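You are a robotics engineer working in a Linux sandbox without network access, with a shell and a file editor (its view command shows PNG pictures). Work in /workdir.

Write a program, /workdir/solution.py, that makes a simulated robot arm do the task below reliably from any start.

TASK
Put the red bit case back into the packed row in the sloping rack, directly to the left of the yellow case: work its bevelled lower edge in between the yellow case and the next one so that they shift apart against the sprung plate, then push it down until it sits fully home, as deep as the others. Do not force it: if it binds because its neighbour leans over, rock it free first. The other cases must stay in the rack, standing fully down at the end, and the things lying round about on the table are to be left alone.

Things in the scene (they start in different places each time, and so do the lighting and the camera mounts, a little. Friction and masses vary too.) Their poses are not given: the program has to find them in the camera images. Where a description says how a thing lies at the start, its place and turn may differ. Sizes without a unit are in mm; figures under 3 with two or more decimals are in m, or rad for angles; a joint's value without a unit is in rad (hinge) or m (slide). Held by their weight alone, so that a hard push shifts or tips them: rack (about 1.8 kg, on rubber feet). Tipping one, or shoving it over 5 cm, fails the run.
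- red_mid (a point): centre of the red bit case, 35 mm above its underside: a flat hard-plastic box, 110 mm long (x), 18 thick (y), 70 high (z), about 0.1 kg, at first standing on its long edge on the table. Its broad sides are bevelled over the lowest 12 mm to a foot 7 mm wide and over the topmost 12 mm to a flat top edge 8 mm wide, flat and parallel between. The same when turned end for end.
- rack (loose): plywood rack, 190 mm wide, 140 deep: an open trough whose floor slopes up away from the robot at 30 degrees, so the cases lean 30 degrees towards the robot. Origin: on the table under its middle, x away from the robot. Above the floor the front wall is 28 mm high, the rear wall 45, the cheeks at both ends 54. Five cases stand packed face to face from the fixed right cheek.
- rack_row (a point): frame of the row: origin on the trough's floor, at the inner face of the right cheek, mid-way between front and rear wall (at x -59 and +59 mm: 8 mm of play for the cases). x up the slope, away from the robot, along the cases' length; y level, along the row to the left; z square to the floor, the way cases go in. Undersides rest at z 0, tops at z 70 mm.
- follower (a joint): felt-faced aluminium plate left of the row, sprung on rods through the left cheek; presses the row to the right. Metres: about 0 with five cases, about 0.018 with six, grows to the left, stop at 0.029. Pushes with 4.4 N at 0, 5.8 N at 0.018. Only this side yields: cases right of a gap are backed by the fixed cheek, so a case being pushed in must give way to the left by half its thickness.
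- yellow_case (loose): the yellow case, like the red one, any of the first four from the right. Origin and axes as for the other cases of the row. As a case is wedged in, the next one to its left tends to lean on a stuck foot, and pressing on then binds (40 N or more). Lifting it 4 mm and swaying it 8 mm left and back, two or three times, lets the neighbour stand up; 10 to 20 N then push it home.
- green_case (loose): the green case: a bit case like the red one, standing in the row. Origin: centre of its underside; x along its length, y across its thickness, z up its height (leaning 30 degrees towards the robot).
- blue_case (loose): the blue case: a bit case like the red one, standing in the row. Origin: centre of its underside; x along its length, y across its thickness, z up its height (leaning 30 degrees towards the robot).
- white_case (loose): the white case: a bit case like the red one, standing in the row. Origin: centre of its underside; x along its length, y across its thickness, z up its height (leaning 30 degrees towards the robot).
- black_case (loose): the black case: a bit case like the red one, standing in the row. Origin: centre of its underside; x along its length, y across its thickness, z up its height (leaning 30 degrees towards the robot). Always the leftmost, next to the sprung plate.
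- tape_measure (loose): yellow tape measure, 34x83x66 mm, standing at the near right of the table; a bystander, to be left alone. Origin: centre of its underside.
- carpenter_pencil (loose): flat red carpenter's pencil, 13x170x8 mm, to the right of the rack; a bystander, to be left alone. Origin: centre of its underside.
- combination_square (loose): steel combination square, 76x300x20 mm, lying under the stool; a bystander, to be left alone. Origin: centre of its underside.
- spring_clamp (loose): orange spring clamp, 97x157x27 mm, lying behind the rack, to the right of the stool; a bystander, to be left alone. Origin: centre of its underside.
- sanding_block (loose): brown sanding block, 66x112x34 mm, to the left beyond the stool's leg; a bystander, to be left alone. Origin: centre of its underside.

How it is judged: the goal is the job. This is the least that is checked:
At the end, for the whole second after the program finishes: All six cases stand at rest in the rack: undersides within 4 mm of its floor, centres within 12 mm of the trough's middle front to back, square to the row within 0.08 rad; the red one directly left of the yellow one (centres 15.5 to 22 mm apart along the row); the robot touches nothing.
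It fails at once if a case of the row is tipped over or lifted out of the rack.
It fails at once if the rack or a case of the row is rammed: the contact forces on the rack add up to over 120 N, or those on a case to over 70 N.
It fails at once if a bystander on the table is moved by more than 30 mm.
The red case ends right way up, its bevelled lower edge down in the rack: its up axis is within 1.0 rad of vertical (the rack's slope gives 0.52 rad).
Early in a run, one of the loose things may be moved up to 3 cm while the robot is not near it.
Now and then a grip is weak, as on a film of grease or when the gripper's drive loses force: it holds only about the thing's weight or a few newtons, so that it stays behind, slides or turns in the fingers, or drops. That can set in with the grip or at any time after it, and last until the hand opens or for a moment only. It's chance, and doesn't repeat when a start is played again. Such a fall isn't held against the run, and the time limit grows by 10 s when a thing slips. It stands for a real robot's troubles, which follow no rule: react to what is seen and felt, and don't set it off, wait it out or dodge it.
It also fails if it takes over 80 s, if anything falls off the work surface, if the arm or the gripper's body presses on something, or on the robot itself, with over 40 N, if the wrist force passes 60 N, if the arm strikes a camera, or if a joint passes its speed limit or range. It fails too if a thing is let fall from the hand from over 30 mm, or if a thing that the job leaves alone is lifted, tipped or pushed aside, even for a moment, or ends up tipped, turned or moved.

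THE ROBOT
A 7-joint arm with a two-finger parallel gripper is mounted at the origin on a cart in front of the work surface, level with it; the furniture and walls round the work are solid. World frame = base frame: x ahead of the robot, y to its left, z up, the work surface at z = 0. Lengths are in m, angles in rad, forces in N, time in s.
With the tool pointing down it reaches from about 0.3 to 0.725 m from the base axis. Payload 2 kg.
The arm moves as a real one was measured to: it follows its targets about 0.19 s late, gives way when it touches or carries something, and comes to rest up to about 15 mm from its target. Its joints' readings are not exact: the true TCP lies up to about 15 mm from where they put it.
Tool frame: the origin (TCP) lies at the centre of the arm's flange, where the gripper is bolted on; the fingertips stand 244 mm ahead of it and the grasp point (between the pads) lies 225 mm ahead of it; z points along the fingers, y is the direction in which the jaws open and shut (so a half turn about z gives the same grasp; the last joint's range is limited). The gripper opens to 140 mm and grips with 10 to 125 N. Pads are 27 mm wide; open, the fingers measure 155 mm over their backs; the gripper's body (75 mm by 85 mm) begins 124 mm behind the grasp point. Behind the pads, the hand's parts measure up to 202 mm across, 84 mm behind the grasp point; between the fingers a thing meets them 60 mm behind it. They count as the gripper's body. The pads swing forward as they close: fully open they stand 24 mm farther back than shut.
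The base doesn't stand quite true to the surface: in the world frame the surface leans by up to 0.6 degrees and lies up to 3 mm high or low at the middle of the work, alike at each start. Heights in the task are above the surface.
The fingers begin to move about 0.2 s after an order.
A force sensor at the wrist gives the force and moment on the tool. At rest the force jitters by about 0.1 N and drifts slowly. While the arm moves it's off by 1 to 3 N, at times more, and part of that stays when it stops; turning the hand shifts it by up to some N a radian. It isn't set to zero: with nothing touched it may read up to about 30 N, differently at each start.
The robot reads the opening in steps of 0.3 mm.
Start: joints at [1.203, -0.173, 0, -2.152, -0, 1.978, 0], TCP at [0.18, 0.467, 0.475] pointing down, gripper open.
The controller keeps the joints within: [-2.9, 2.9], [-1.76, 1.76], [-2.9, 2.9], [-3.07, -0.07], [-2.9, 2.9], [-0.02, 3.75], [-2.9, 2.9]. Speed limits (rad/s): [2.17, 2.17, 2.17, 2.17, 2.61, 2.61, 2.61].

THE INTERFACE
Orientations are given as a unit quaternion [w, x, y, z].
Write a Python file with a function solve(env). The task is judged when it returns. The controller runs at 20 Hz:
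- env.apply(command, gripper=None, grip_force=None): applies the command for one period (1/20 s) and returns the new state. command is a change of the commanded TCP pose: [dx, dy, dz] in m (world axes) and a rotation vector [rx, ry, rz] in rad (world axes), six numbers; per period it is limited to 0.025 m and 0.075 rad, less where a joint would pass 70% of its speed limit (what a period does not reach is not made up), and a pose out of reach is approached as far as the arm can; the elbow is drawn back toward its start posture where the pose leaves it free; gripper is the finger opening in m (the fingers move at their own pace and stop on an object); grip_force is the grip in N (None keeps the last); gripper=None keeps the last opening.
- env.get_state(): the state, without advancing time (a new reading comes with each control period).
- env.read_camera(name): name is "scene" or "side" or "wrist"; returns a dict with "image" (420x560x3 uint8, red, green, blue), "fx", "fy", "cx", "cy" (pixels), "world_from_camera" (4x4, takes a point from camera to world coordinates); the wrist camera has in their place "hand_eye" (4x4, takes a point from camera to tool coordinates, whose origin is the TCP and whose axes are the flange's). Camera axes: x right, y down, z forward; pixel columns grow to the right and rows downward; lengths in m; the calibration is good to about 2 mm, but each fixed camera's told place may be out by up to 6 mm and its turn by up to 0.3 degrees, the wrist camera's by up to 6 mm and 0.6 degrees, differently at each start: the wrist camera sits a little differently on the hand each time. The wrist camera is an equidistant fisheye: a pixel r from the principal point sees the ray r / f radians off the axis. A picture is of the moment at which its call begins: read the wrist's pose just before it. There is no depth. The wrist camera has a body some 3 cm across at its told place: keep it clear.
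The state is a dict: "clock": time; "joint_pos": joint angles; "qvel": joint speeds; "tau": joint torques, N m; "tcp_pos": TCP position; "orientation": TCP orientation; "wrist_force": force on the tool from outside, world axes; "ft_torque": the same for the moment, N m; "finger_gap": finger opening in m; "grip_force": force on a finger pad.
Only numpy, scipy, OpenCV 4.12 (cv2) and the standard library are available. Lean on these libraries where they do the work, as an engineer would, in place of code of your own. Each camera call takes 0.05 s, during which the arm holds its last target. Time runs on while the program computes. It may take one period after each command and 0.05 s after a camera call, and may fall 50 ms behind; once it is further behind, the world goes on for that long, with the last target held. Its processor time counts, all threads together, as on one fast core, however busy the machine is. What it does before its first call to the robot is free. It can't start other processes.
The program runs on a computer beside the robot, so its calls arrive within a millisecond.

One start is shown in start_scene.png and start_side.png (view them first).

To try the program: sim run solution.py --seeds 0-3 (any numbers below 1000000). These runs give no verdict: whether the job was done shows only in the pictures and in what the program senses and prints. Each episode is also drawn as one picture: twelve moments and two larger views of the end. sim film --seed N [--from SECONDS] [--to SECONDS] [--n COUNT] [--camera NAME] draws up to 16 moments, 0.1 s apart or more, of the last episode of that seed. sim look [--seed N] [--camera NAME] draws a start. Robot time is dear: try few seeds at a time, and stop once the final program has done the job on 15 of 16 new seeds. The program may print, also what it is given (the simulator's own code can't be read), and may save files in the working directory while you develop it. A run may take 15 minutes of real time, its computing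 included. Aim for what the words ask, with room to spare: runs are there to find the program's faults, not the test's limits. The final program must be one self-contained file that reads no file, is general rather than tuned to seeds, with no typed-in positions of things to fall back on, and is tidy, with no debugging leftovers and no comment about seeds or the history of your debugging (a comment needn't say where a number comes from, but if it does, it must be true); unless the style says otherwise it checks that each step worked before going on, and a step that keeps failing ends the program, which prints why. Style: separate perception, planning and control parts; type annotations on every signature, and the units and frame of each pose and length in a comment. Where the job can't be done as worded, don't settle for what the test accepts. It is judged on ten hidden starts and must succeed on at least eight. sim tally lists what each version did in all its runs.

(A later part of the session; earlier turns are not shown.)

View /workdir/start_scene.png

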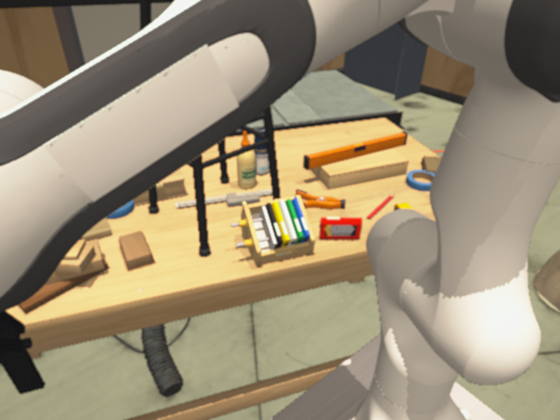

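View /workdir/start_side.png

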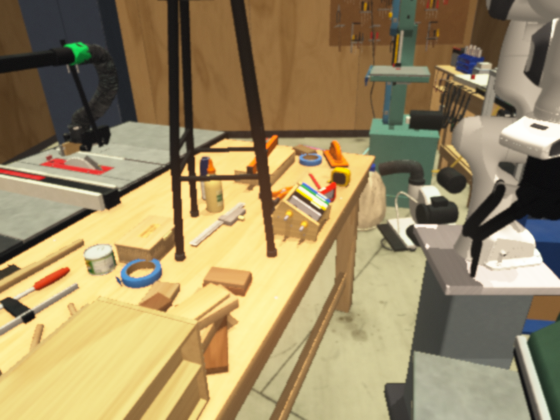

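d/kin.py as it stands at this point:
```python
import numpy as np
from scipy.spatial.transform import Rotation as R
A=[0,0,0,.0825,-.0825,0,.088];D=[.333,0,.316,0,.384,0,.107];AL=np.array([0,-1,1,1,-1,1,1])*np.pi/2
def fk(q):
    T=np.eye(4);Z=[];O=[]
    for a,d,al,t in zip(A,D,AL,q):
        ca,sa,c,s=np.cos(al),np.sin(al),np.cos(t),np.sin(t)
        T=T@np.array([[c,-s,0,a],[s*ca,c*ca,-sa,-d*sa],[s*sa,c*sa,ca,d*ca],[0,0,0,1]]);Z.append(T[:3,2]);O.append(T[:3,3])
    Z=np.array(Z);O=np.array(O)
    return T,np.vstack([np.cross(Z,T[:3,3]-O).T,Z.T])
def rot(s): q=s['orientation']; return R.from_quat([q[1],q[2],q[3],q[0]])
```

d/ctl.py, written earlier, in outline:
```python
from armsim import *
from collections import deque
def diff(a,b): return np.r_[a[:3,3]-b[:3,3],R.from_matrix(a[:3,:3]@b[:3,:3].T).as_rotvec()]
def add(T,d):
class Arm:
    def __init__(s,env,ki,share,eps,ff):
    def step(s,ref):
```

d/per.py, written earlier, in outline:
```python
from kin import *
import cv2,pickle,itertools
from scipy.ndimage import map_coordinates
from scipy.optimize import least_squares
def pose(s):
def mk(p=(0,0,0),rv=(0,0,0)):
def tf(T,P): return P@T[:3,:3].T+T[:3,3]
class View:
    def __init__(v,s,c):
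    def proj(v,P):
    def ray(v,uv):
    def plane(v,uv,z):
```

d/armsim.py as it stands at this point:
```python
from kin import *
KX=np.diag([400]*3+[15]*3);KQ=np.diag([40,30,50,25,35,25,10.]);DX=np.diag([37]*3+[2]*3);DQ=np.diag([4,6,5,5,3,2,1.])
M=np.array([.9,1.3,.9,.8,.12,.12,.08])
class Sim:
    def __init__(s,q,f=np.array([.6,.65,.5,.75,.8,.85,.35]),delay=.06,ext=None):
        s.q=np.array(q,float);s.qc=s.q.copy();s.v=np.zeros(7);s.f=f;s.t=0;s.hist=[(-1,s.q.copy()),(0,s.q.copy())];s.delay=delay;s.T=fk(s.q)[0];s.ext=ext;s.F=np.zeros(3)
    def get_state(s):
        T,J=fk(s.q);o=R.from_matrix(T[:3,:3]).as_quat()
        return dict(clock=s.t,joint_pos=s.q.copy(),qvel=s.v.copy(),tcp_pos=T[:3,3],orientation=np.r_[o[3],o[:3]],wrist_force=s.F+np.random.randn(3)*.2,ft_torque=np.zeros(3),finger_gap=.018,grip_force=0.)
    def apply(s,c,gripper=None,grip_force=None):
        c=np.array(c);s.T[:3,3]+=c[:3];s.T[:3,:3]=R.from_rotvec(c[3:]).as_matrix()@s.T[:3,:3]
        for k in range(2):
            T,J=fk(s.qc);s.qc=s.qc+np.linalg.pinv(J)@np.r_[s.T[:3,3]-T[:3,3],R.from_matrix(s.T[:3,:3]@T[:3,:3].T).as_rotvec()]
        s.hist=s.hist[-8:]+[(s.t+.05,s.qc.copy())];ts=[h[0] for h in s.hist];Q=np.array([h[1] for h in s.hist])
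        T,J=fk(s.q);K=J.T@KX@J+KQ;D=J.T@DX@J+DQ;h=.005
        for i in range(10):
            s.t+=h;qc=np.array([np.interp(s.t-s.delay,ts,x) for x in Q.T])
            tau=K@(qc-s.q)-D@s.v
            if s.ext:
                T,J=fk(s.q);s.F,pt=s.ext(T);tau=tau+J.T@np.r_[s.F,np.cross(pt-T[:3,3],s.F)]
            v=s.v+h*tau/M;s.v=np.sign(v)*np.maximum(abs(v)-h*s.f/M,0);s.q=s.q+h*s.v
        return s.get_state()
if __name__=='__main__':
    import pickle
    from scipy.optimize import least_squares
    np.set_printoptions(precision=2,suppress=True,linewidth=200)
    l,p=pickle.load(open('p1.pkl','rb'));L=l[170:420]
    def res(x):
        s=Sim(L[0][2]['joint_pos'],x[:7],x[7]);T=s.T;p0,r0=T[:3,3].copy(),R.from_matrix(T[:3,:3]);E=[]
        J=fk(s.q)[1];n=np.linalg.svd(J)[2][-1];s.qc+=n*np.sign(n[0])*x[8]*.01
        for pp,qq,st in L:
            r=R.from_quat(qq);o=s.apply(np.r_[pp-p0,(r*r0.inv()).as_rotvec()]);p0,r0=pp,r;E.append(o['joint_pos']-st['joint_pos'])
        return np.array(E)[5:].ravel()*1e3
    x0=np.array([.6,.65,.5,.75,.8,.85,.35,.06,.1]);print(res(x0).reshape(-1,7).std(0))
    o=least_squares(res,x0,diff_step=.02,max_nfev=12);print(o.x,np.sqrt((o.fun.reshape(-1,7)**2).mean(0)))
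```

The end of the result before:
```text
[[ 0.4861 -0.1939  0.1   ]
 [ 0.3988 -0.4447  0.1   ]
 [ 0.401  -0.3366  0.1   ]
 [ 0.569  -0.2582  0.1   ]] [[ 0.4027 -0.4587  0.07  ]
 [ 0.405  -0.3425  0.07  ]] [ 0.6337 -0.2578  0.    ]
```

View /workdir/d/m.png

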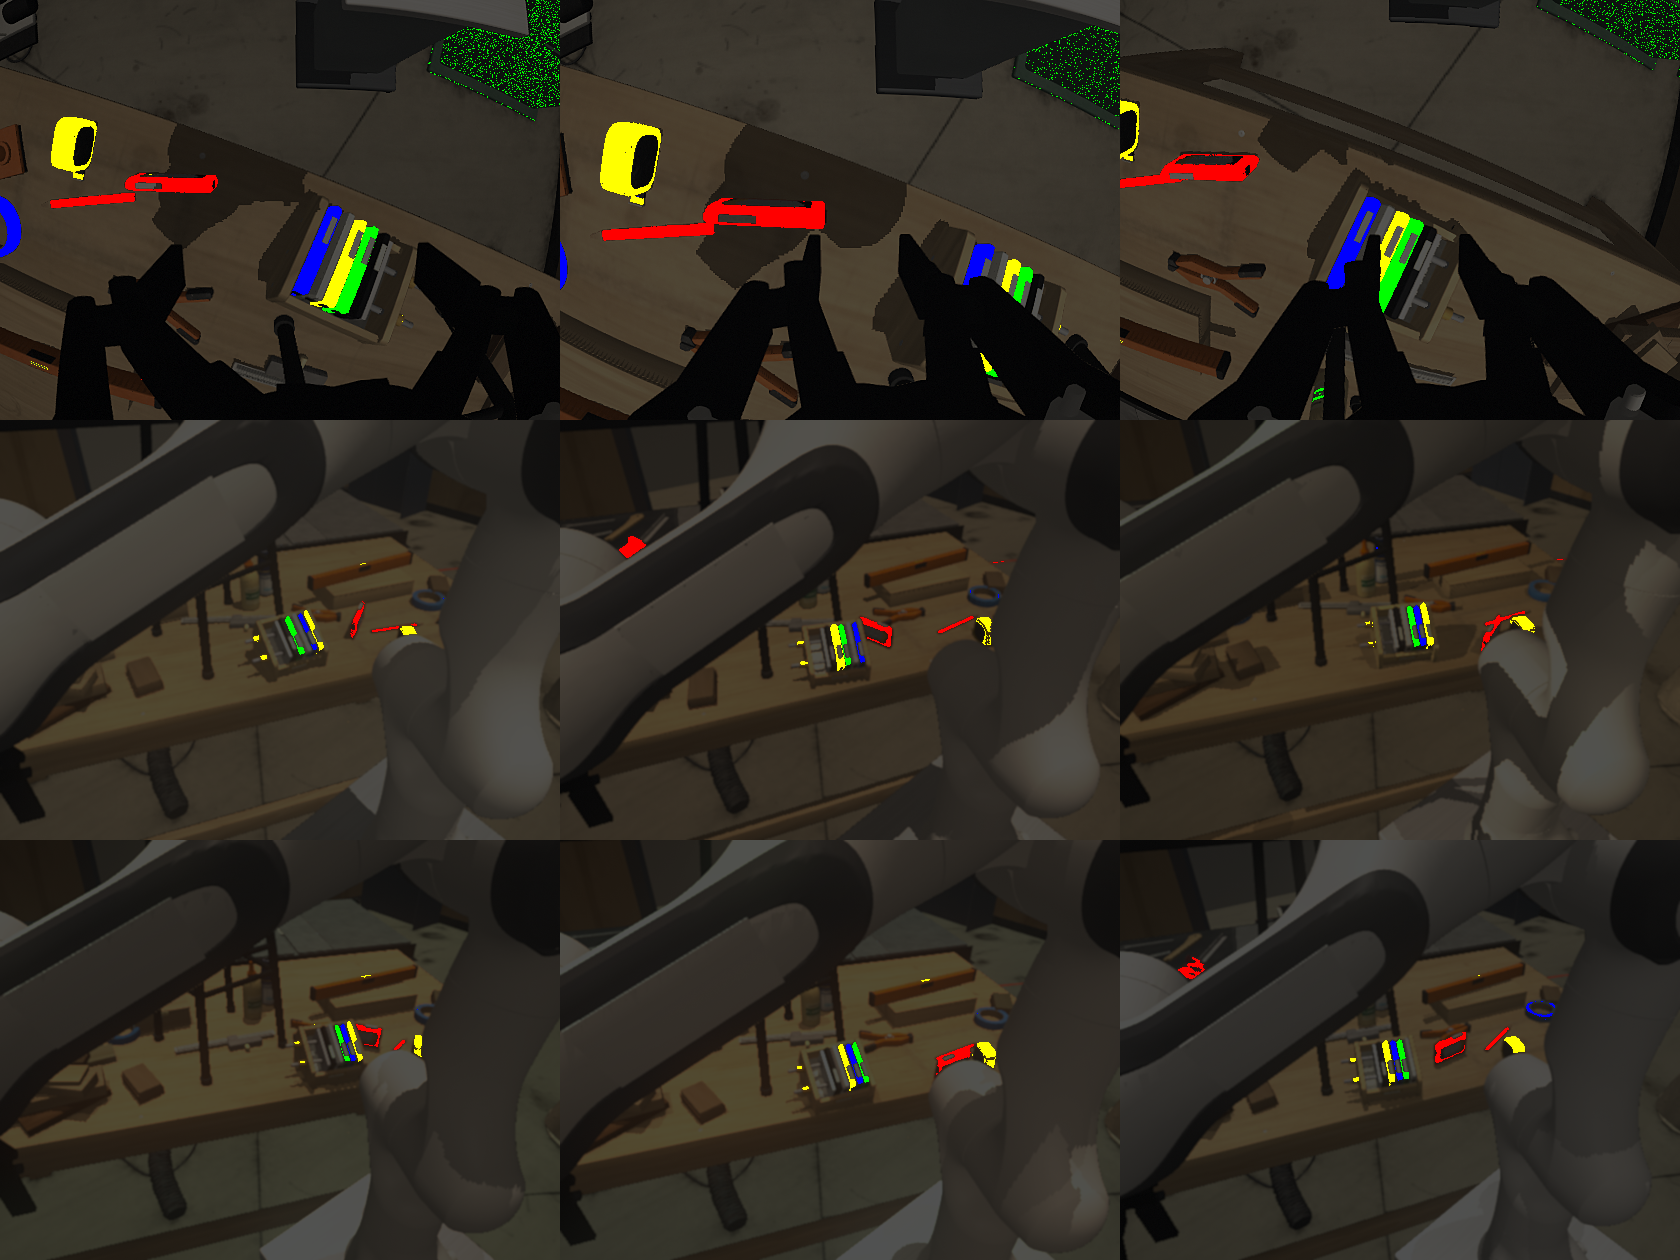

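```bash
cd /workdir; { sed -n '1,11p' d/kin.py; echo "import pickle"; grep '^KX' d/armsim.py; sed -n '2,23p' d/ctl.py; cat <<'E'
def down(yaw,tilt=0,roll=0): return (R.from_euler('z',yaw)*R.from_euler('y',-tilt)*R.from_euler('x',np.pi+roll)).as_matrix()
def solve(env):
    a=Arm(env,1.8,.85,.001,.5);pics=[];log=[]
    def step(ref):
        e=a.step(ref);log.append((ref,a.cmd,a.st));return e
    def move(p,Rm,T,hold=14):
        G=np.eye(4);G[:3,:3]=Rm;G[:3,3]=p;r0=a.ref;d=diff(G,r0);n=int(T*20)
        for i in range(1,n+1):
            u=i/n;step(add(r0,d*u*u*(3-2*u)))
        if hold:
            E=np.array([step(G) for i in range(hold)]);print(round(a.st['clock'],1),np.linalg.norm(E[1::2,:3],axis=1)*1e3,E[-1]*1e3,a.st['joint_pos']*10)
    def snap():
        s=env.get_state(); pics.append(('wrist',s,env.read_camera('wrist')))
    snap()
    move([.40,.15,.26],down(.4),1.5,0);move([.45,-.2,.25],down(-.4,.1),1.5);snap()
    move([.47,-.19,.20],down(-.4,.26),.8);snap()
    move([.48,-.195,.16],down(-.4,.26),.8);snap()
    move([.48,-.195,.16],down(-.4,.0),.8);snap()
    move([.47,-.19,.16],down(-.4,.45),1.0);snap()
    R0=down(-.4,.45)
    for d in ([0,.003,0],[.003,-.002,0],[0,0,.02],[0,.001,.002]): move(a.ref[:3,3]+d,R0,.4,20)
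    move([.45,-.19,.2],down(-.4,.2,-.4),1.2);snap()
    move([.42,-.38,.14],down(-1.57,.26),1.6);snap()
    move([.404,-.40,.09],down(-1.57,-.26),1.2);snap()
    move([.404,-.42,.12],down(-1.57,.5),1.4);snap()
    move([.43,-.40,.10],down(0,.55),1.8);snap()
    pickle.dump((log,pics),open('d/p2.pkl','wb'))
E
} > p2.py; sim run p2.py --seeds 0;  python3 -c "
import pickle,cv2,numpy as np
l,p=pickle.load(open('d/p2.pkl','rb'))
t=[c['image'][...,::-1] for n,s,c in p]
while len(t)%3:t.append(t[0]*0)
cv2.imwrite('d/m.png',np.vstack([np.hstack(t[i:i+3]) for i in range(0,len(t),3)]))"
```

View /workdir/d/m.png

```text
seed 0: stopped at 0.00 s: the program stopped with an error, or used up its computing time (0.0 s)
  peaks (forces smoothed over 0.04 s; joint_speed as a share of its limit): {'wrist_N': 0.0, 'joint_speed': 0.0}
  printed:
    Traceback (most recent call last):
      File "/workdir/p2.py", line 36
        def down(yaw,tilt=0,roll=0): return (R.from_euler('z',yaw)*R.from_euler('y',-tilt)*R.from_euler('x',np.pi+roll)).as_matrix()
        ^^^
    IndentationError: expected an indented block after function definition on line 35
1 run
Traceback (most recent call last):
  File "<string>", line 3, in <module>
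    l,p=pickle.load(open('d/p2.pkl','rb'))
                    ~~~~^^^^^^^^^^^^^^^^^
FileNotFoundError: [Errno 2] No such file or directory: 'd/p2.pkl'
```

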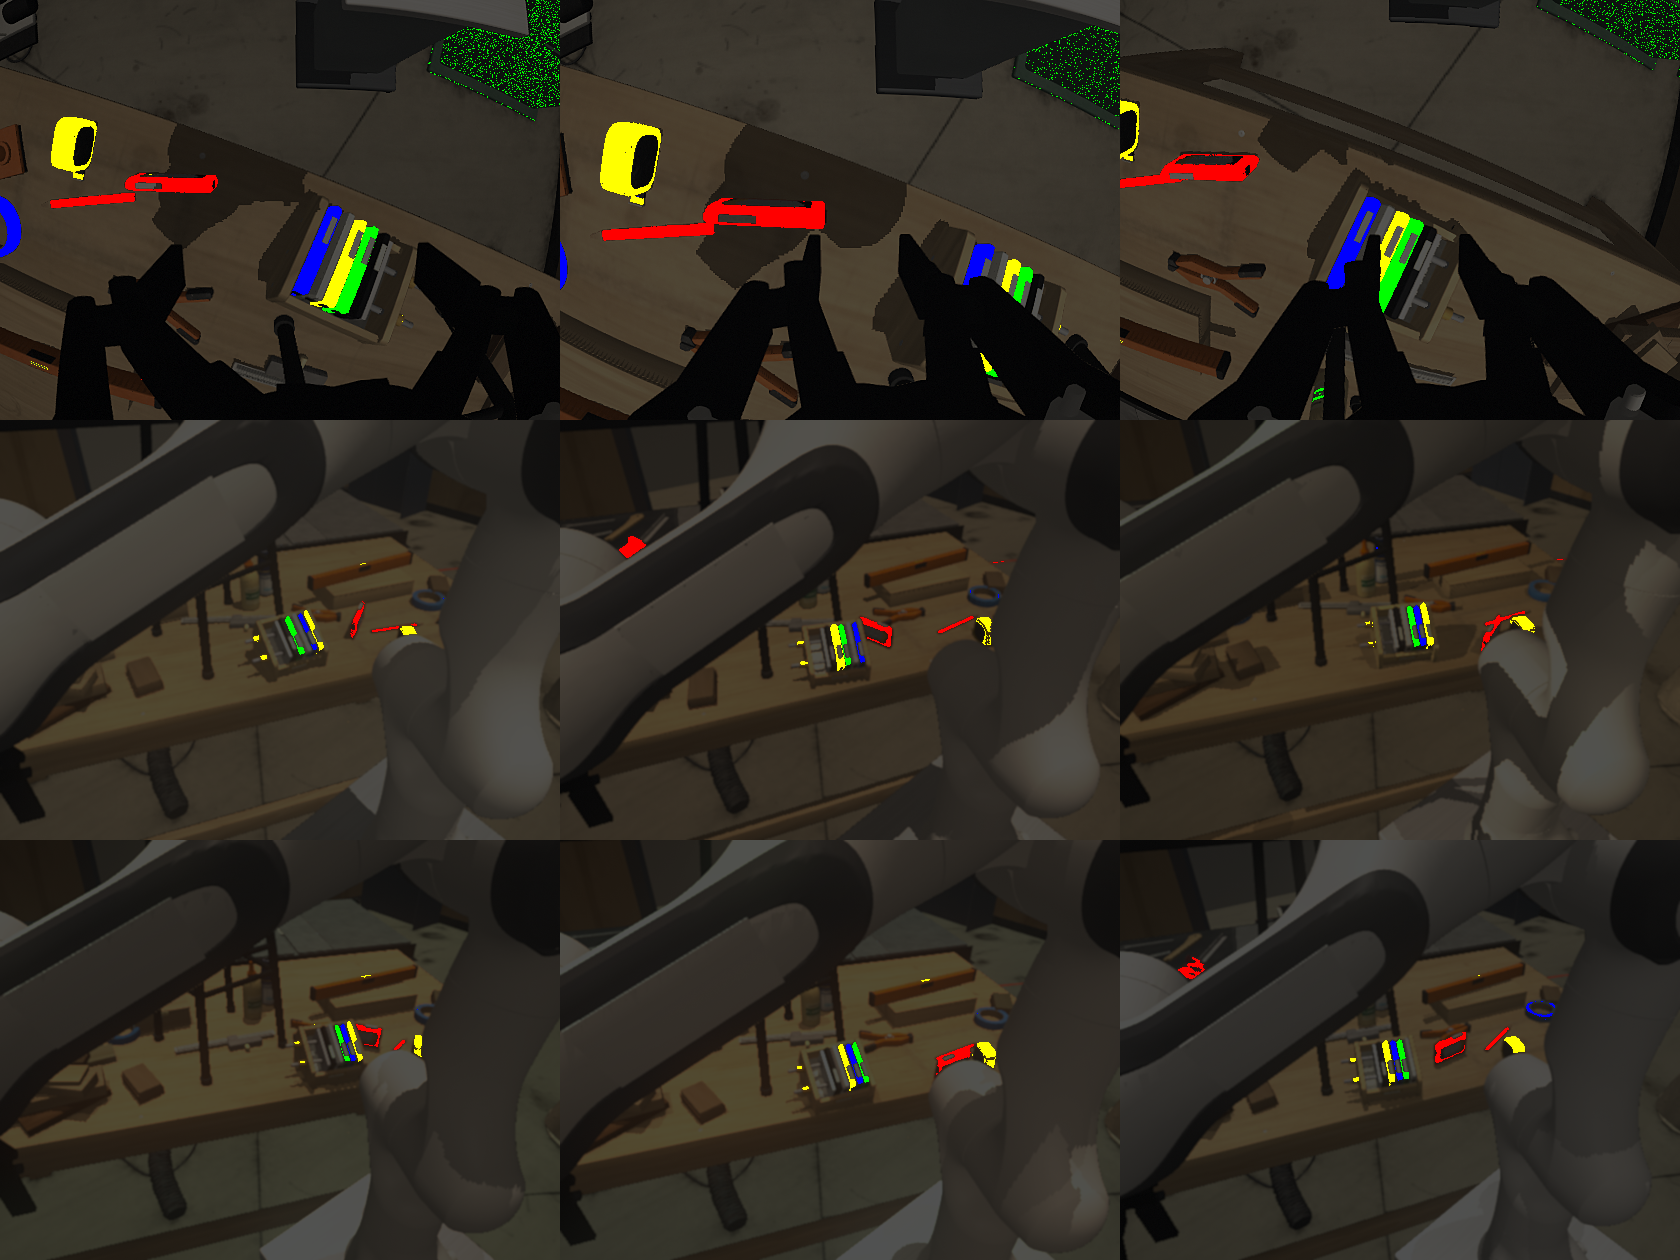

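```bash
cd /workdir; sed -i '/^def trial/d' p2.py; python3 -c "import p2" && sim run p2.py --seeds 0;  python3 -c "
import pickle,cv2,numpy as np
l,p=pickle.load(open('d/p2.pkl','rb'))
t=[c['image'][...,::-1] for n,s,c in p]
while len(t)%3:t.append(t[0]*0)
cv2.imwrite('d/m.png',np.vstack([np.hstack(t[i:i+3]) for i in range(0,len(t),3)]))"
```

View /workdir/d/m.png

```text
seed 0: ran (28.05 s)
  peaks (forces smoothed over 0.04 s; joint_speed as a share of its limit): {'wrist_N': 2.02, 'joint_speed': 0.71}
  printed:
    3.8 [6.1 5.9 2.8 2.6 2.9 2.8 2.5] [-1.2  1.9 -1.1  1.7  0.3  2.5] [ -0.1  -3.3  -3.7 -22.6  -1.4  20.5   0.9]
    5.3 [5.3 5.2 3.3 2.4 2.5 2.1 2. ] [-1.5 -0.6 -1.3 -1.7  5.2  0.8] [ -1.7  -3.7  -2.1 -25.1  -1.2  24.1   1.1]
    6.8 [1.2 3.  2.8 2.6 2.9 2.4 1.9] [ 0.1 -0.4  1.9 -2.7 -1.   0.4] [ -2.5  -2.7  -1.4 -25.4  -0.7  25.3   0.6]
    8.4 [3.2 0.2 1.7 2.  2.  2.  2. ] [-0.3  0.1  1.9  0.1 -3.8 -1.9] [ -2.9  -0.5  -0.9 -22.1  -0.1  21.5   0.2]
    10.2 [2.1 2.  1.1 0.6 0.4 0.6 0.9] [-0.7 -0.3 -0.4 -1.4  4.2  1.6] [ -3.5  -4.2  -0.3 -27.9  -0.5  28.2   0.6]
    11.6 [1.3 1.1 0.9 0.8 0.8 0.9 0.8 0.7 0.5 0.4] [-0.4  0.1 -0.1  1.   0.  -0.9] [ -3.6  -4.2  -0.2 -27.9  -0.5  28.2   0.7]
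    13.0 [2.6 2.4 2.1 1.8 1.5 1.2 1.  0.8 0.7 0.6] [ 0.2 -0.5  0.2  0.  -1.4 -0.2] [ -3.6  -4.1  -0.2 -27.8  -0.5  28.2   0.7]
    14.4 [3.8 2.9 3.3 3.  1.9 0.9 0.3 0.4 0.5 0.4] [ 0.2 -0.2  0.3 -3.2 -1.4  2.5] [ -3.6  -4.5  -0.2 -27.5  -0.4  27.5   0.6]
    15.8 [1.4 1.3 1.2 0.9 0.3 0.3 0.3 0.3 0.3 0.3] [-0.1 -0.3 -0.   0.5  0.3 -0.4] [ -3.7  -4.6  -0.1 -27.5  -0.3  27.5   0.5]
    17.7 [4.9 2.9 2.7 2.8 2.2 1.2 1.1] [ 0.6 -0.9  0.2 -3.4 -1.5  0.9] [ -4.8  -2.9   3.2 -24.3  -4.2  22.    5.1]
    20.1 [3.6 3.4 2.4 1.7 1.6 1.6 1.6] [-0.8  0.3  1.4 -0.8 -0.   4.2] [ -6.8  -0.2   0.3 -22.8  -3.1  24.   11.5]
    22.0 [3.3 2.9 2.5 4.  4.5 4.  3.2] [-2.5 -1.3  1.6 -4.9  2.1 -0.3] [ -8.6   3.6  -0.1 -18.2   1.9  19.7   6.1]
    24.1 [2.8 2.5 2.5 2.4 2.3 1.9 1.4] [-1.   1.  -0.4  0.9  2.7  2.9] [ -7.   -0.1   0.3 -24.   -7.8  25.7  15.3]
    26.7 [17.  12.2  9.5  9.4  5.7  9.4 24.9] [-17.8 -17.4   0.1 -38.7 100.5 -32.4] [ -0.7   0.8  -8.4 -24.   11.9  25.  -18.9]
seed 0 drawn, picture: /workdir/pics/film_4_0.png
1 run
```

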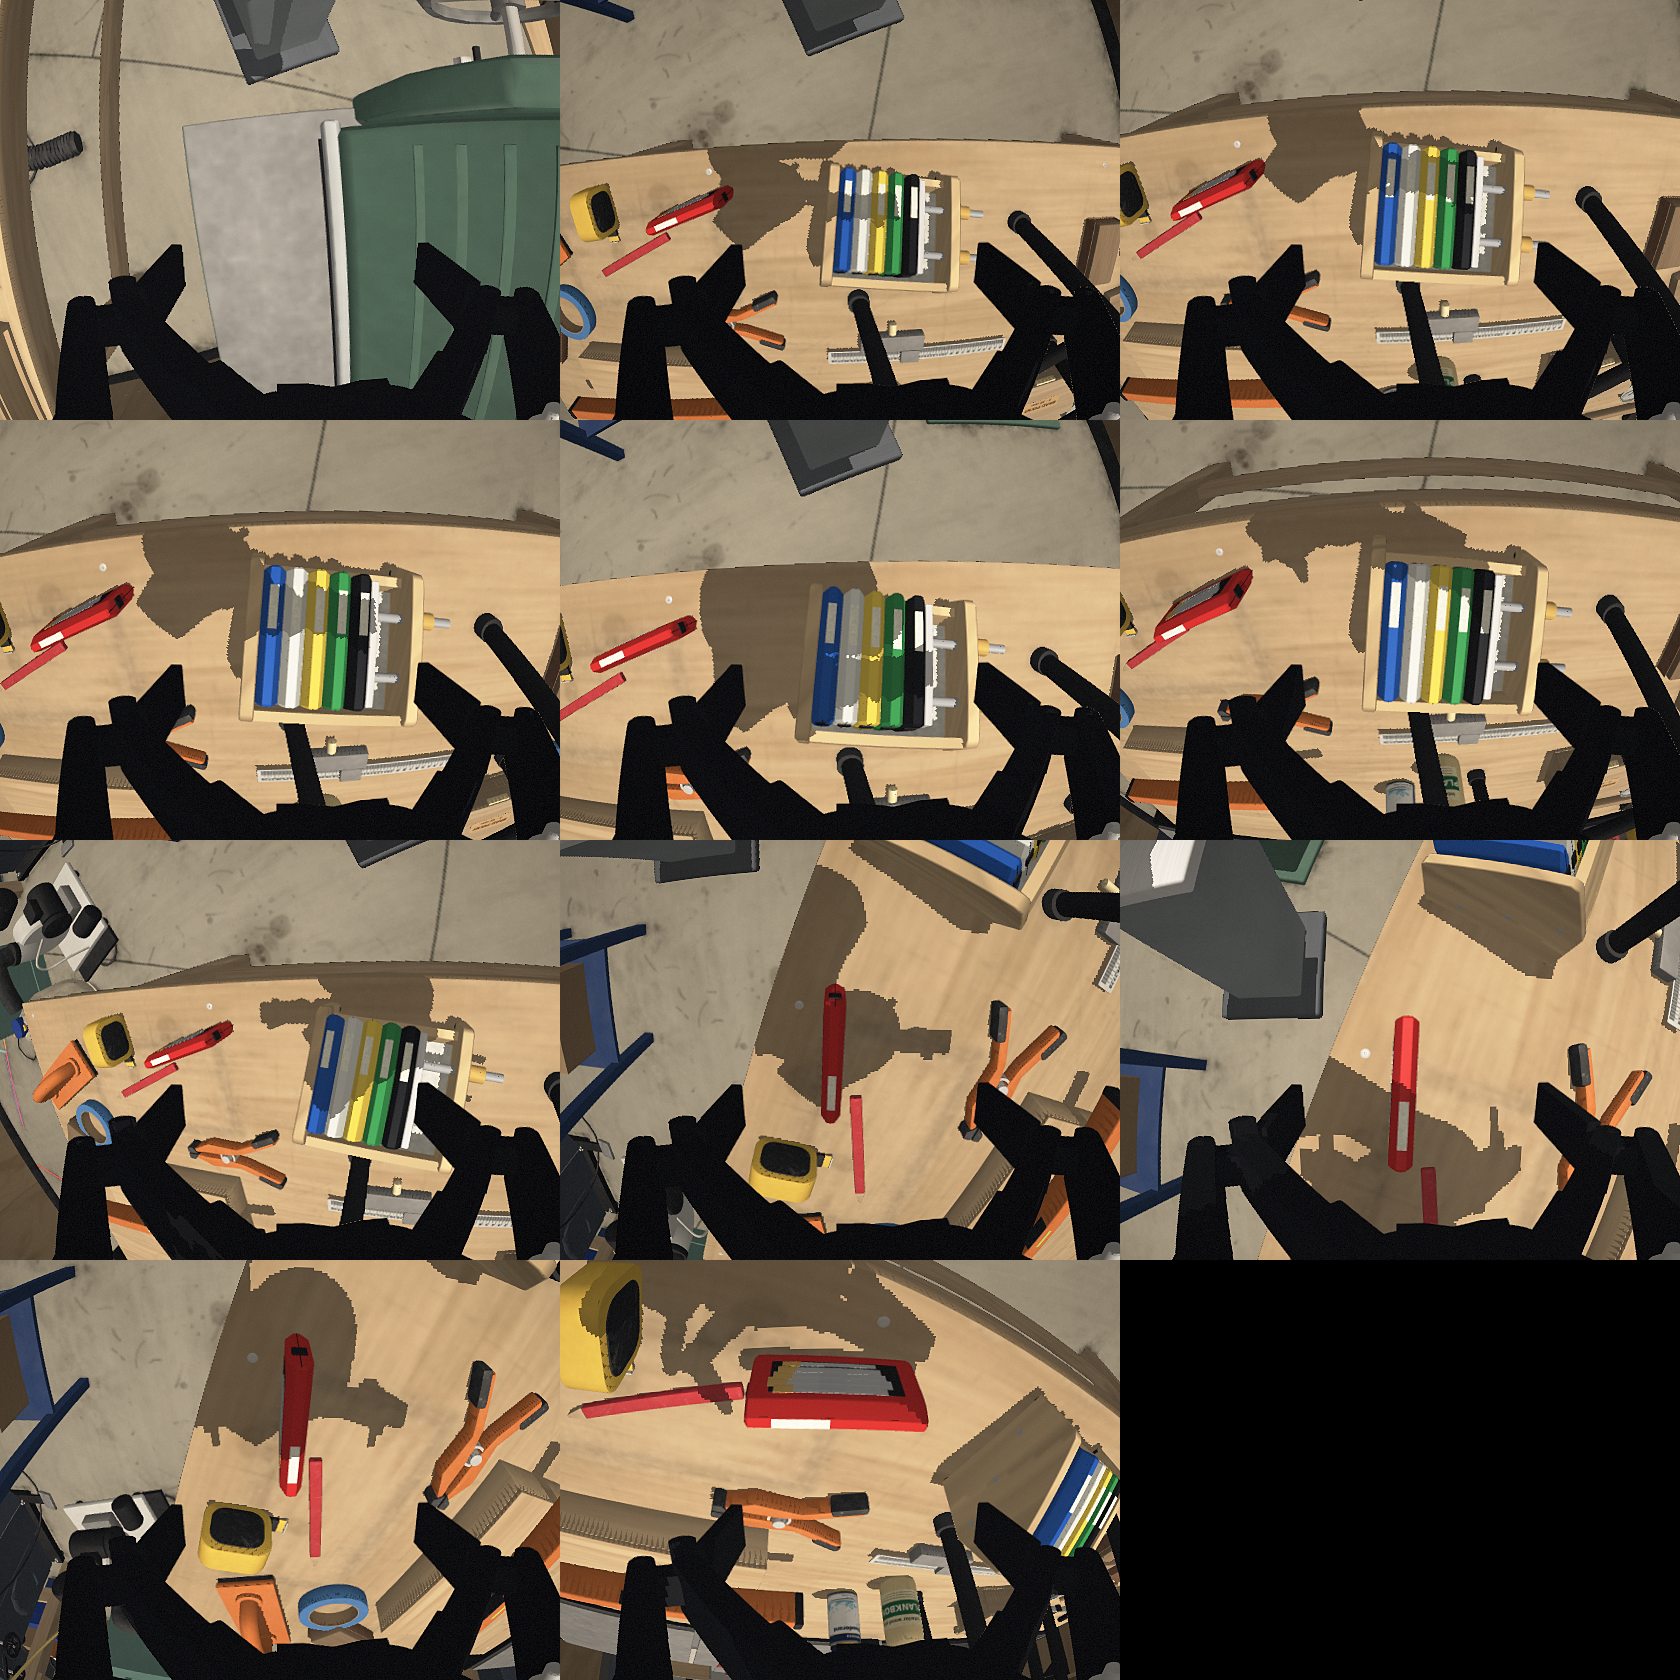

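```bash
cd /workdir/d; cat > fit2.py <<'E'
from kin import *
import pickle
np.set_printoptions(precision=2,suppress=True,linewidth=200)
def Y(q):
    T=np.eye(4);Ts=[]
    for a,d,al,t in zip(A,D,AL,q):
        ca,sa,c,s=np.cos(al),np.sin(al),np.cos(t),np.sin(t)
        T=T@np.array([[c,-s,0,a],[s*ca,c*ca,-sa,-d*sa],[s*sa,c*sa,ca,d*ca],[0,0,0,1]]);Ts.append(T)
    y=np.zeros((7,28))
    for i in range(7):
        for j in range(i+1):
            z=Ts[j][:3,2];y[j,4*i]=np.cross(z,Ts[i][:3,3]-Ts[j][:3,3])[2]
            for k in range(3): y[j,4*i+1+k]=np.cross(z,Ts[i][:3,k])[2]
    return y
rows=[];b=[];jj=[];vs=[]
for f in ('p1.pkl','p2.pkl'):
    l,p=pickle.load(open(f,'rb'));S=[x[2] for x in l];Q=np.array([s['joint_pos'] for s in S]);t=np.array([s['clock'] for s in S]);V=np.gradient(Q,t,axis=0);Ac=np.gradient(V,t,axis=0)
    for s,v,a in zip(S,V,Ac):
        y=Y(s['joint_pos'])
        for j in range(7):
            if abs(v[j])>.004 and abs(a).max()<1:
                e=np.eye(7)[j];rows.append(np.r_[y[j],e*np.sign(v[j]),e*v[j],np.outer(e,a).ravel()]);b.append(s['tau'][j]);jj.append(j);vs.append(v[j])
X=np.array(rows);b=np.array(b);jj=np.array(jj);vs=np.array(vs);th=np.linalg.lstsq(X,b,rcond=1e-6)[0];print('f',th[28:35],'visc',th[35:42],'M',th[42:].reshape(7,7).diagonal());r=b-X@th
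for j in range(7):
    fr=(b-X[:,:28]@th[:28]-X[:,42:]@th[42:])*np.sign(vs)
    print(j,r[jj==j].std().round(3),[round(float(np.mean(fr[(jj==j)&(abs(vs)>lo)&(abs(vs)<hi)])),2) for lo,hi in((0,.01),(.01,.03),(.03,.1),(.1,.3),(.3,2))])
from ctl import diff,TIP
for ref,cmd,s in l[95:175:2]+l[235:290:2]:
    T=fk(s['joint_pos'])[0];print(round(s['clock'],2),diff(ref,T@TIP)*1e3,diff(cmd@TIP,ref)*1e3,s['qvel']*100)
E
python3 fit2.py; python3 -c "
from per import *
l,p=pickle.load(open('p2.pkl','rb'))
w=[c['image'][...,::-1] for n,s,c in p]
z=lambda im,x,y:cv2.resize(im[y:y+200,x:x+210],None,fx=4,fy=4,interpolation=cv2.INTER_CUBIC)
cv2.imwrite('m.png',np.vstack([np.hstack([z(w[5],230,110),z(w[4],225,145)]),np.hstack([z(w[8],180,150),z(w[10],170,40)])]))"
```

View /workdir/d/m.png

```text
f [0.76 0.84 0.56 0.78 0.86 0.8  0.36] visc [-0.07  0.31  0.21  0.18  0.14  0.    0.02] M [1.17 1.86 1.21 1.14 0.1  0.01 0.05]
0 0.159 [0.7, 0.73, 0.74, 0.83, 0.67]
1 0.141 [0.85, 0.82, 0.87, 0.93, 0.96]
2 0.192 [0.55, 0.58, 0.6, 0.58, 0.59]
3 0.121 [0.77, 0.79, 0.8, 0.81, 0.87]
4 0.041 [0.85, 0.87, 0.87, 0.87, 0.98]
5 0.057 [0.78, 0.81, 0.8, 0.8, 0.81]
6 0.032 [0.34, 0.35, 0.36, 0.35, 0.37]
4.9 [-1.4  1.   2.8  0.5 -2.4  2.5] [-9.9 -0.1  2.6 -6.3  6.9 -1.1] [-8.6 -4.7  8.  -0.4 -0.1  0.1  0.1]
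5.0 [-1.6  1.7  0.5  3.5  1.3  3.3] [-8.5  5.2  2.8 12.4  1.7  4.2] [-5.1 -4.3  4.6 -0.7  0.3 -0.1  0.1]
5.1 [-1.6  1.7 -0.9  4.2  3.4  3.3] [-8.3  6.9  2.8 18.7  0.4  5.5] [-0.1 -3.   0.5 -0.8  1.8 -1.2 -1.1]
5.2 [-1.6  0.4 -1.3  1.1  4.8  2.2] [-8.3  7.3  2.4 20.1  1.2  6.2] [-1.2 -1.5  2.1 -1.   6.7 -0.8 -4.5]
5.3 [-1.5 -0.6 -1.3 -1.7  5.2  0.8] [-8.4  1.1  0.8  2.2 10.9  6.9] [-4.6  0.1  4.5 -0.9  2.8 -0.3 -3.6]
5.45 [-0.2  0.2 -2.9  2.3  3.3 -0. ] [-2.7 -0.4 -1.6 -0.4 -7.   2.5] [-9.1 -0.1  8.  -0.4  0.1  0.  -0.2]
5.55 [ 1.9  0.5 -6.9  4.2  1.4  1.6] [  1.1   2.7  -3.3   9.9 -16.6   5.9] [-5.4  0.3  3.9 -2.6  0.2 -0.  -0.7]
5.65 [  3.6  -1.2 -10.9   0.8   2.3   1. ] [  1.9   3.1  -4.5  11.7 -17.8   6.5] [-0.8  5.  -0.  -6.1  9.5 13.8 -7. ]
5.75 [  3.6  -3.1 -13.4  -3.    6.5  -0.9] [  1.8   2.   -5.2   7.2 -16.3   7.3] [-1.8 12.   1.1 -7.4  8.  21.6 -6.2]
5.85 [  3.6  -3.7 -13.5  -3.    7.9  -2.3] [  0.9  -3.7  -4.7  -7.6 -11.1  -8.4] [-6.  17.7  4.4 -7.   0.2 24.9  0.1]
5.95 [  3.9  -2.3 -11.6   1.    6.1  -0.3] [  3.3  -3.4  -3.1  -3.6 -10.7  -2.4] [-12.8  21.3   9.6  -2.8   0.   21.7  -0.2]
6.05 [ 3.4  0.1 -8.7  4.6  2.8  2.5] [  4.8   0.1  -2.3   7.4 -13.7   3.9] [-6.  20.2  3.4 -0.2  1.4 18.6 -0.3]
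6.15 [ 1.8  0.2 -3.9  1.6  1.3  2.5] [  4.9   0.9  -1.2   9.4 -14.5   5.1] [ 0.  16.   0.4  0.  10.5 12.9 -8.1]
6.25 [ 0.5 -0.8  0.7 -2.5 -0.2  0.6] [  4.4  -0.3  -1.    3.1 -12.4   6.7] [-1.4  8.7  2.7  0.2  7.2  5.6 -5.2]
6.35 [ 0.3 -1.3  2.7 -3.  -2.3 -1. ] [-4.1 -1.4  1.2 -2.9  9.6 -9.3] [-6.6  1.8  7.4 -0.2 -0.1 -0.4  0.1]
6.45 [ 0.5 -0.7  2.6 -0.3 -3.2 -0.8] [ -6.4  -1.8   2.5  -3.2  13.4 -11.4] [-12.3  -0.1  11.9   0.2   0.2  -0.4   0. ]
6.55 [ 0.9  0.4  2.4  2.3 -3.8  0.5] [-5.1  2.2  2.9 12.4  8.5  1.6] [-8.4  0.2  6.8 -0.   0.  -0.1  0.1]
6.65 [ 1.1  1.2  2.3  2.5 -3.8  2.2] [-4.3  4.   3.4 17.2  6.6  4.6] [-0.8  0.2  0.1  0.2  3.2  0.1 -2. ]
6.75 [ 0.7  0.5  2.2 -0.4 -2.4  1.9] [-4.   4.7  3.8 18.   5.8  5.7] [-0.1 -0.2  0.8  0.2  6.5  0.1 -4.8]
6.85 [ 0.1 -0.4  1.9 -2.7 -1.   0.4] [-4.9  1.9  4.3  4.9  9.7 -2. ] [-1.4  0.   2.7  0.6  3.1  0.1 -2.5]
7.0 [-0.5 -0.8  1.3  4.1  9.5 -1.5] [-2.1  1.   1.9 13.3 19.3  0.3] [-7.   0.   7.7  0.8 -0.1 -0.2 -0.1]
7.1 [ 0.7 -0.8  0.9 14.9 30.3 -1.1] [-0.1  1.9  1.4 22.6 26.7  4.6] [ -1.6   1.4   1.2  10.4   1.7 -25.    0. ]
7.2 [ 3.9 -1.9 -0.1 20.3 46.7  0.3] [ 0.6  1.9  1.5 26.1 32.2  5.5] [ -0.1  11.5  -0.1  30.4   9.8 -50.8  -7.7]
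7.3 [ 6.2 -2.7 -2.  23.1 57.2  0.3] [ 0.8  2.   1.8 28.1 35.   6.1] [  0.1  23.8   0.2  48.1  10.2 -65.8  -8.5]
7.4 [ 7.2 -2.8 -4.2 24.  60.6  0.2] [ 0.7  2.3  2.1 29.  34.7  6.9] [ -0.4  34.5   0.5  58.9   9.9 -70.6  -8.1]
7.5 [ 7.  -2.7 -5.8 22.4 56.2 -0.2] [ 0.2  2.8  2.2 28.8 31.2  7.5] [ -1.8  40.3   1.8  60.9   9.  -66.3  -7.5]
7.6 [ 5.9 -2.2 -6.1 17.6 43.6 -0.9] [-0.7  3.4  2.2 27.4 24.6  8.1] [ -2.8  40.1   2.7  54.5   7.5 -53.5  -6.2]
7.7 [ 4.1 -1.6 -5.   9.4 23.  -1.7] [-1.7  3.9  1.8 24.9 15.8  8.3] [ -3.3  33.4   2.9  39.9   5.3 -33.3  -4.7]
7.8 [ 1.5 -0.8 -2.7  2.7  6.2 -2.5] [-1.6  3.6  1.1 24.3 14.9  4.5] [-3.6 20.4  3.4 18.9  3.  -8.4 -2.7]
7.9 [-0.1  0.1 -0.1  0.6  0.2 -2.1] [ -1.4   3.7   0.7  22.4  16.6 -10.5] [-3.9  9.3  3.3  5.5  1.1 -0.8  0.1]
8.0 [-0.2  0.4  1.7 -0.4 -3.1 -1.2] [ -2.9   3.2   0.3  11.9   4.2 -12. ] [-3.9  2.4  3.7  0.4 -0.1 -0.1  0.1]
8.1 [-0.1  0.5  2.  -0.4 -3.7 -0.9] [ -3.    3.2   0.5   8.   -1.1 -11.7] [-3.9 -0.   3.6 -0.2 -0.1 -0.7  0. ]
8.2 [-0.1  0.5  2.  -0.2 -3.8 -1.1] [ -2.7   4.    0.9   9.8  -3.6 -12.3] [-3.3  0.   3.6 -0.   0.1  0.1 -0.1]
8.3 [-0.2  0.2  2.  -0.  -3.8 -1.6] [ -2.6   4.5   1.2  12.6  -5.5 -12.1] [-2.7 -0.2  3.3 -0.1 -0.   0.3 -0. ]
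8.4 [-0.3  0.1  1.9  0.1 -3.8 -1.9] [ -2.5   4.7   1.6  15.   -7.2 -11.8] [-2.5 -0.2  2.5  0.1  0.3 -0.2  0.1]
8.55 [ -0.5   0.4   1.9  -5.6 -15.   -0.4] [ -3.    0.7   1.6  -7.6 -20.4 -10. ] [-2.5 -0.1  1.4 -0.1 -0.1  0.1  0.1]
8.65 [ -2.3   1.4   1.5 -16.7 -40.7   0.2] [ -4.7   0.6   2.4 -18.1 -30.2  -7.9] [ -3.6  -7.9   3.3 -12.1   0.3  23.2   0. ]
8.75 [ -7.2   3.    1.4 -26.4 -59.3  -0.5] [ -5.9   1.2   3.3 -22.  -38.1  -7.8] [ -3.6 -23.6   4.6 -38.7  -0.1  54.   -0.1]
8.85 [-11.5   3.6   1.6 -34.7 -72.2  -1.9] [ -7.    0.8   4.  -24.  -43.3  -9.3] [ -3.7 -40.3   4.9 -62.6  -2.2  75.2   2.3]
8.95 [-13.8   4.3   1.3 -38.7 -79.8  -2.2] [ -7.6   0.2   4.6 -24.9 -45.9 -11.1] [ -4.6 -52.5   4.2 -78.9  -6.8  89.4   5.6]
12.1 [ 1.9 -1.4 -1.   1.4  1.5 -0.4] [  3.4  -0.8   2.    5.  -12.9   1.2] [ 0.   0.6 -0.1  1.6 -0.1 -0.  -0.1]
12.2 [ 1.5 -1.3 -1.3  1.2  2.   0. ] [  3.8  -1.    1.9   5.3 -12.7   1.2] [ 0.1  0.8 -0.2  0.8  0.6 -0.1  0.2]
12.3 [ 1.3 -1.2 -1.2  0.6  2.   0.6] [  3.8  -1.8   1.6   3.3 -11.6   1.6] [ 0.   1.1  0.   0.8  0.5 -0.1  0. ]
12.4 [ 1.  -1.1 -1.   0.4  1.6  0.7] [  3.8  -2.7   1.4   0.5 -10.2   2.3] [ 0.1  1.6  0.2  1.  -0.1  0.   0. ]
12.5 [ 0.8 -1.  -0.8  0.2  1.   0.7] [ 3.9 -3.1  1.3 -0.  -9.7  2.6] [ 0.1  1.7 -0.1  1.  -0.  -0.2  0. ]
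12.6 [ 0.6 -0.9 -0.5  0.   0.4  0.6] [ 4.  -3.3  1.1 -0.1 -9.5  2.7] [-0.1  1.5 -0.2  0.8 -0.2  0.1 -0.3]
12.7 [ 0.4 -0.8 -0.3 -0.  -0.2  0.3] [ 4.1 -3.4  1.   0.1 -9.5  2.6] [-0.   1.4 -0.1  1.   0.1 -0.2 -0.4]
12.8 [ 0.3 -0.7 -0.1 -0.  -0.6  0. ] [ 4.2 -3.6  1.   0.5 -9.7  2.4] [ 0.2  1.4  0.   0.5 -0.  -0.1 -0.2]
12.9 [ 0.1 -0.7  0.   0.  -1.  -0.2] [  3.4  -3.4   0.5   0.9 -10.3   2.1] [-0.3  0.5  0.1  0.2 -0.   0.  -0.4]
13.0 [ 0.2 -0.5  0.2  0.  -1.4 -0.2] [  2.5  -2.8   0.5   1.5 -11.7   1.9] [-0.3  0.1  0.  -0.1  0.5 -0.1 -0.6]
13.1 [ 0.3 -0.5  3.4 -0.4 -1.3 -0. ] [-2.5  0.3  5.  11.1  5.5  1.3] [ 0.1  0.1 -0.   0.1  1.8 -0.1 -0.9]
13.2 [-0.3 -0.3  9.5 -1.1  0.   0.6] [-3.3  0.8  7.  12.3  7.8  1.5] [-0.  -0.8 -0.1  4.6  2.4 -5.3 -1.4]
13.3 [-0.8  0.1 13.1 -2.5 -2.6  1.3] [-3.8 -0.1  6.7  7.1 10.5  2.7] [ -0.   -7.6   0.1  12.    0.7 -22.7  -1. ]
13.4 [-1.5  0.8  9.6 -2.3 -4.7  1.3] [-4.1 -0.3  4.8  4.7 12.2  3.7] [  0.  -12.3   0.1  12.1  -0.2 -23.9  -1.2]
13.5 [-2.4  1.5  2.5 -0.6 -2.8  0.8] [-7.1  2.3  2.8  8.2  9.   3.8] [ -0.1 -11.1   0.    4.7  -0.1 -12.   -0.9]
13.6 [-2.2  1.5 -1.1  0.8 -0.1  0.6] [-7.6  3.8  2.8 12.7  6.5 -1.7] [-0.  -6.8 -0.2  0.1  0.1 -5.6 -0.2]
13.7 [-1.9  1.3 -2.4 -0.   1.3  1.8] [ -2.8   2.1   3.9   4.4 -15.5  -2.8] [ 0.  -2.5 -0.1 -0.9  2.8 -1.1 -0.1]
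13.8 [-1.6  1.1 -2.3 -1.1  1.8  2.8] [ -3.2  -0.5   3.7  -9.  -14.2   2.6] [ 0.1 -0.5  0.1 -1.7  0.   0.1 -0.1]
13.9 [-1.   0.7 -1.5 -1.2  0.3  2.3] [ -3.7  -1.4   3.3 -13.5 -13.    5.3] [-1.5 -0.1  2.6 -1.7 -0.  -0.  -0.1]
14.0 [-0.4  0.3 -0.7 -0.1 -1.6  1.1] [ -3.6  -0.7   3.1  -9.4 -14.6   6.9] [-2.4  0.   2.7 -1.   0.1  0.2 -1.8]
14.1 [ 0.1  0.3 -0.2  0.7 -3.1 -0.5] [ -2.8   1.7   2.9   1.9 -19.1   5.8] [ 0.1  0.2  0.1 -0.7  0.2 -0.1 -1.6]
14.2 [ 0.3  0.1  0.2  0.2 -3.4 -0.8] [ -2.4   2.6   2.9   6.8 -21.6  -2. ] [ 0.   0.2 -0.2 -0.4  3.4  0.5 -0.6]
14.3 [ 0.3 -0.1  0.3 -2.5 -2.2  1.7] [ -3.    0.9   2.9   0.1 -19.8  -4.2] [-0.3 -0.2  0.  -0.3  3.8  0.7  0.1]
14.4 [ 0.2 -0.2  0.3 -3.2 -1.4  2.5] [ -4.1  -2.2   3.  -13.9 -14.9   2.2] [ 0.1 -0.2 -0.2 -0.3  0.1  1.2 -0.1]
14.5 [ 0.3  0.3  0.5 -2.4 -1.   2.9] [ -4.2  -2.2   3.4 -15.9 -14.9   1.8] [-3.2 -0.   2.7 -0.2  0.   0.9  0.1]
14.6 [ 0.4  1.1  1.1 -0.9 -1.1  3.4] [-6.6  1.3  3.  -6.6  0.8  7.2] [-2.9 -0.7  3.4 -0.   0.1  0.1 -0.1]
14.7 [ 0.1  1.2  1.2  0.6 -0.5  1.9] [-7.   3.9  3.   7.4  4.7  6.9] [ 0.2 -1.5  1.1  0.3  0.2 -0.1 -1.4]
14.8 [-0.2  1.3  0.6  1.8  0.9  0.7] [-6.6  4.3  3.  11.7  4.8  5.1] [ 0.1 -1.7 -0.2 -0.2 -0.  -0.1 -0.7]
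```

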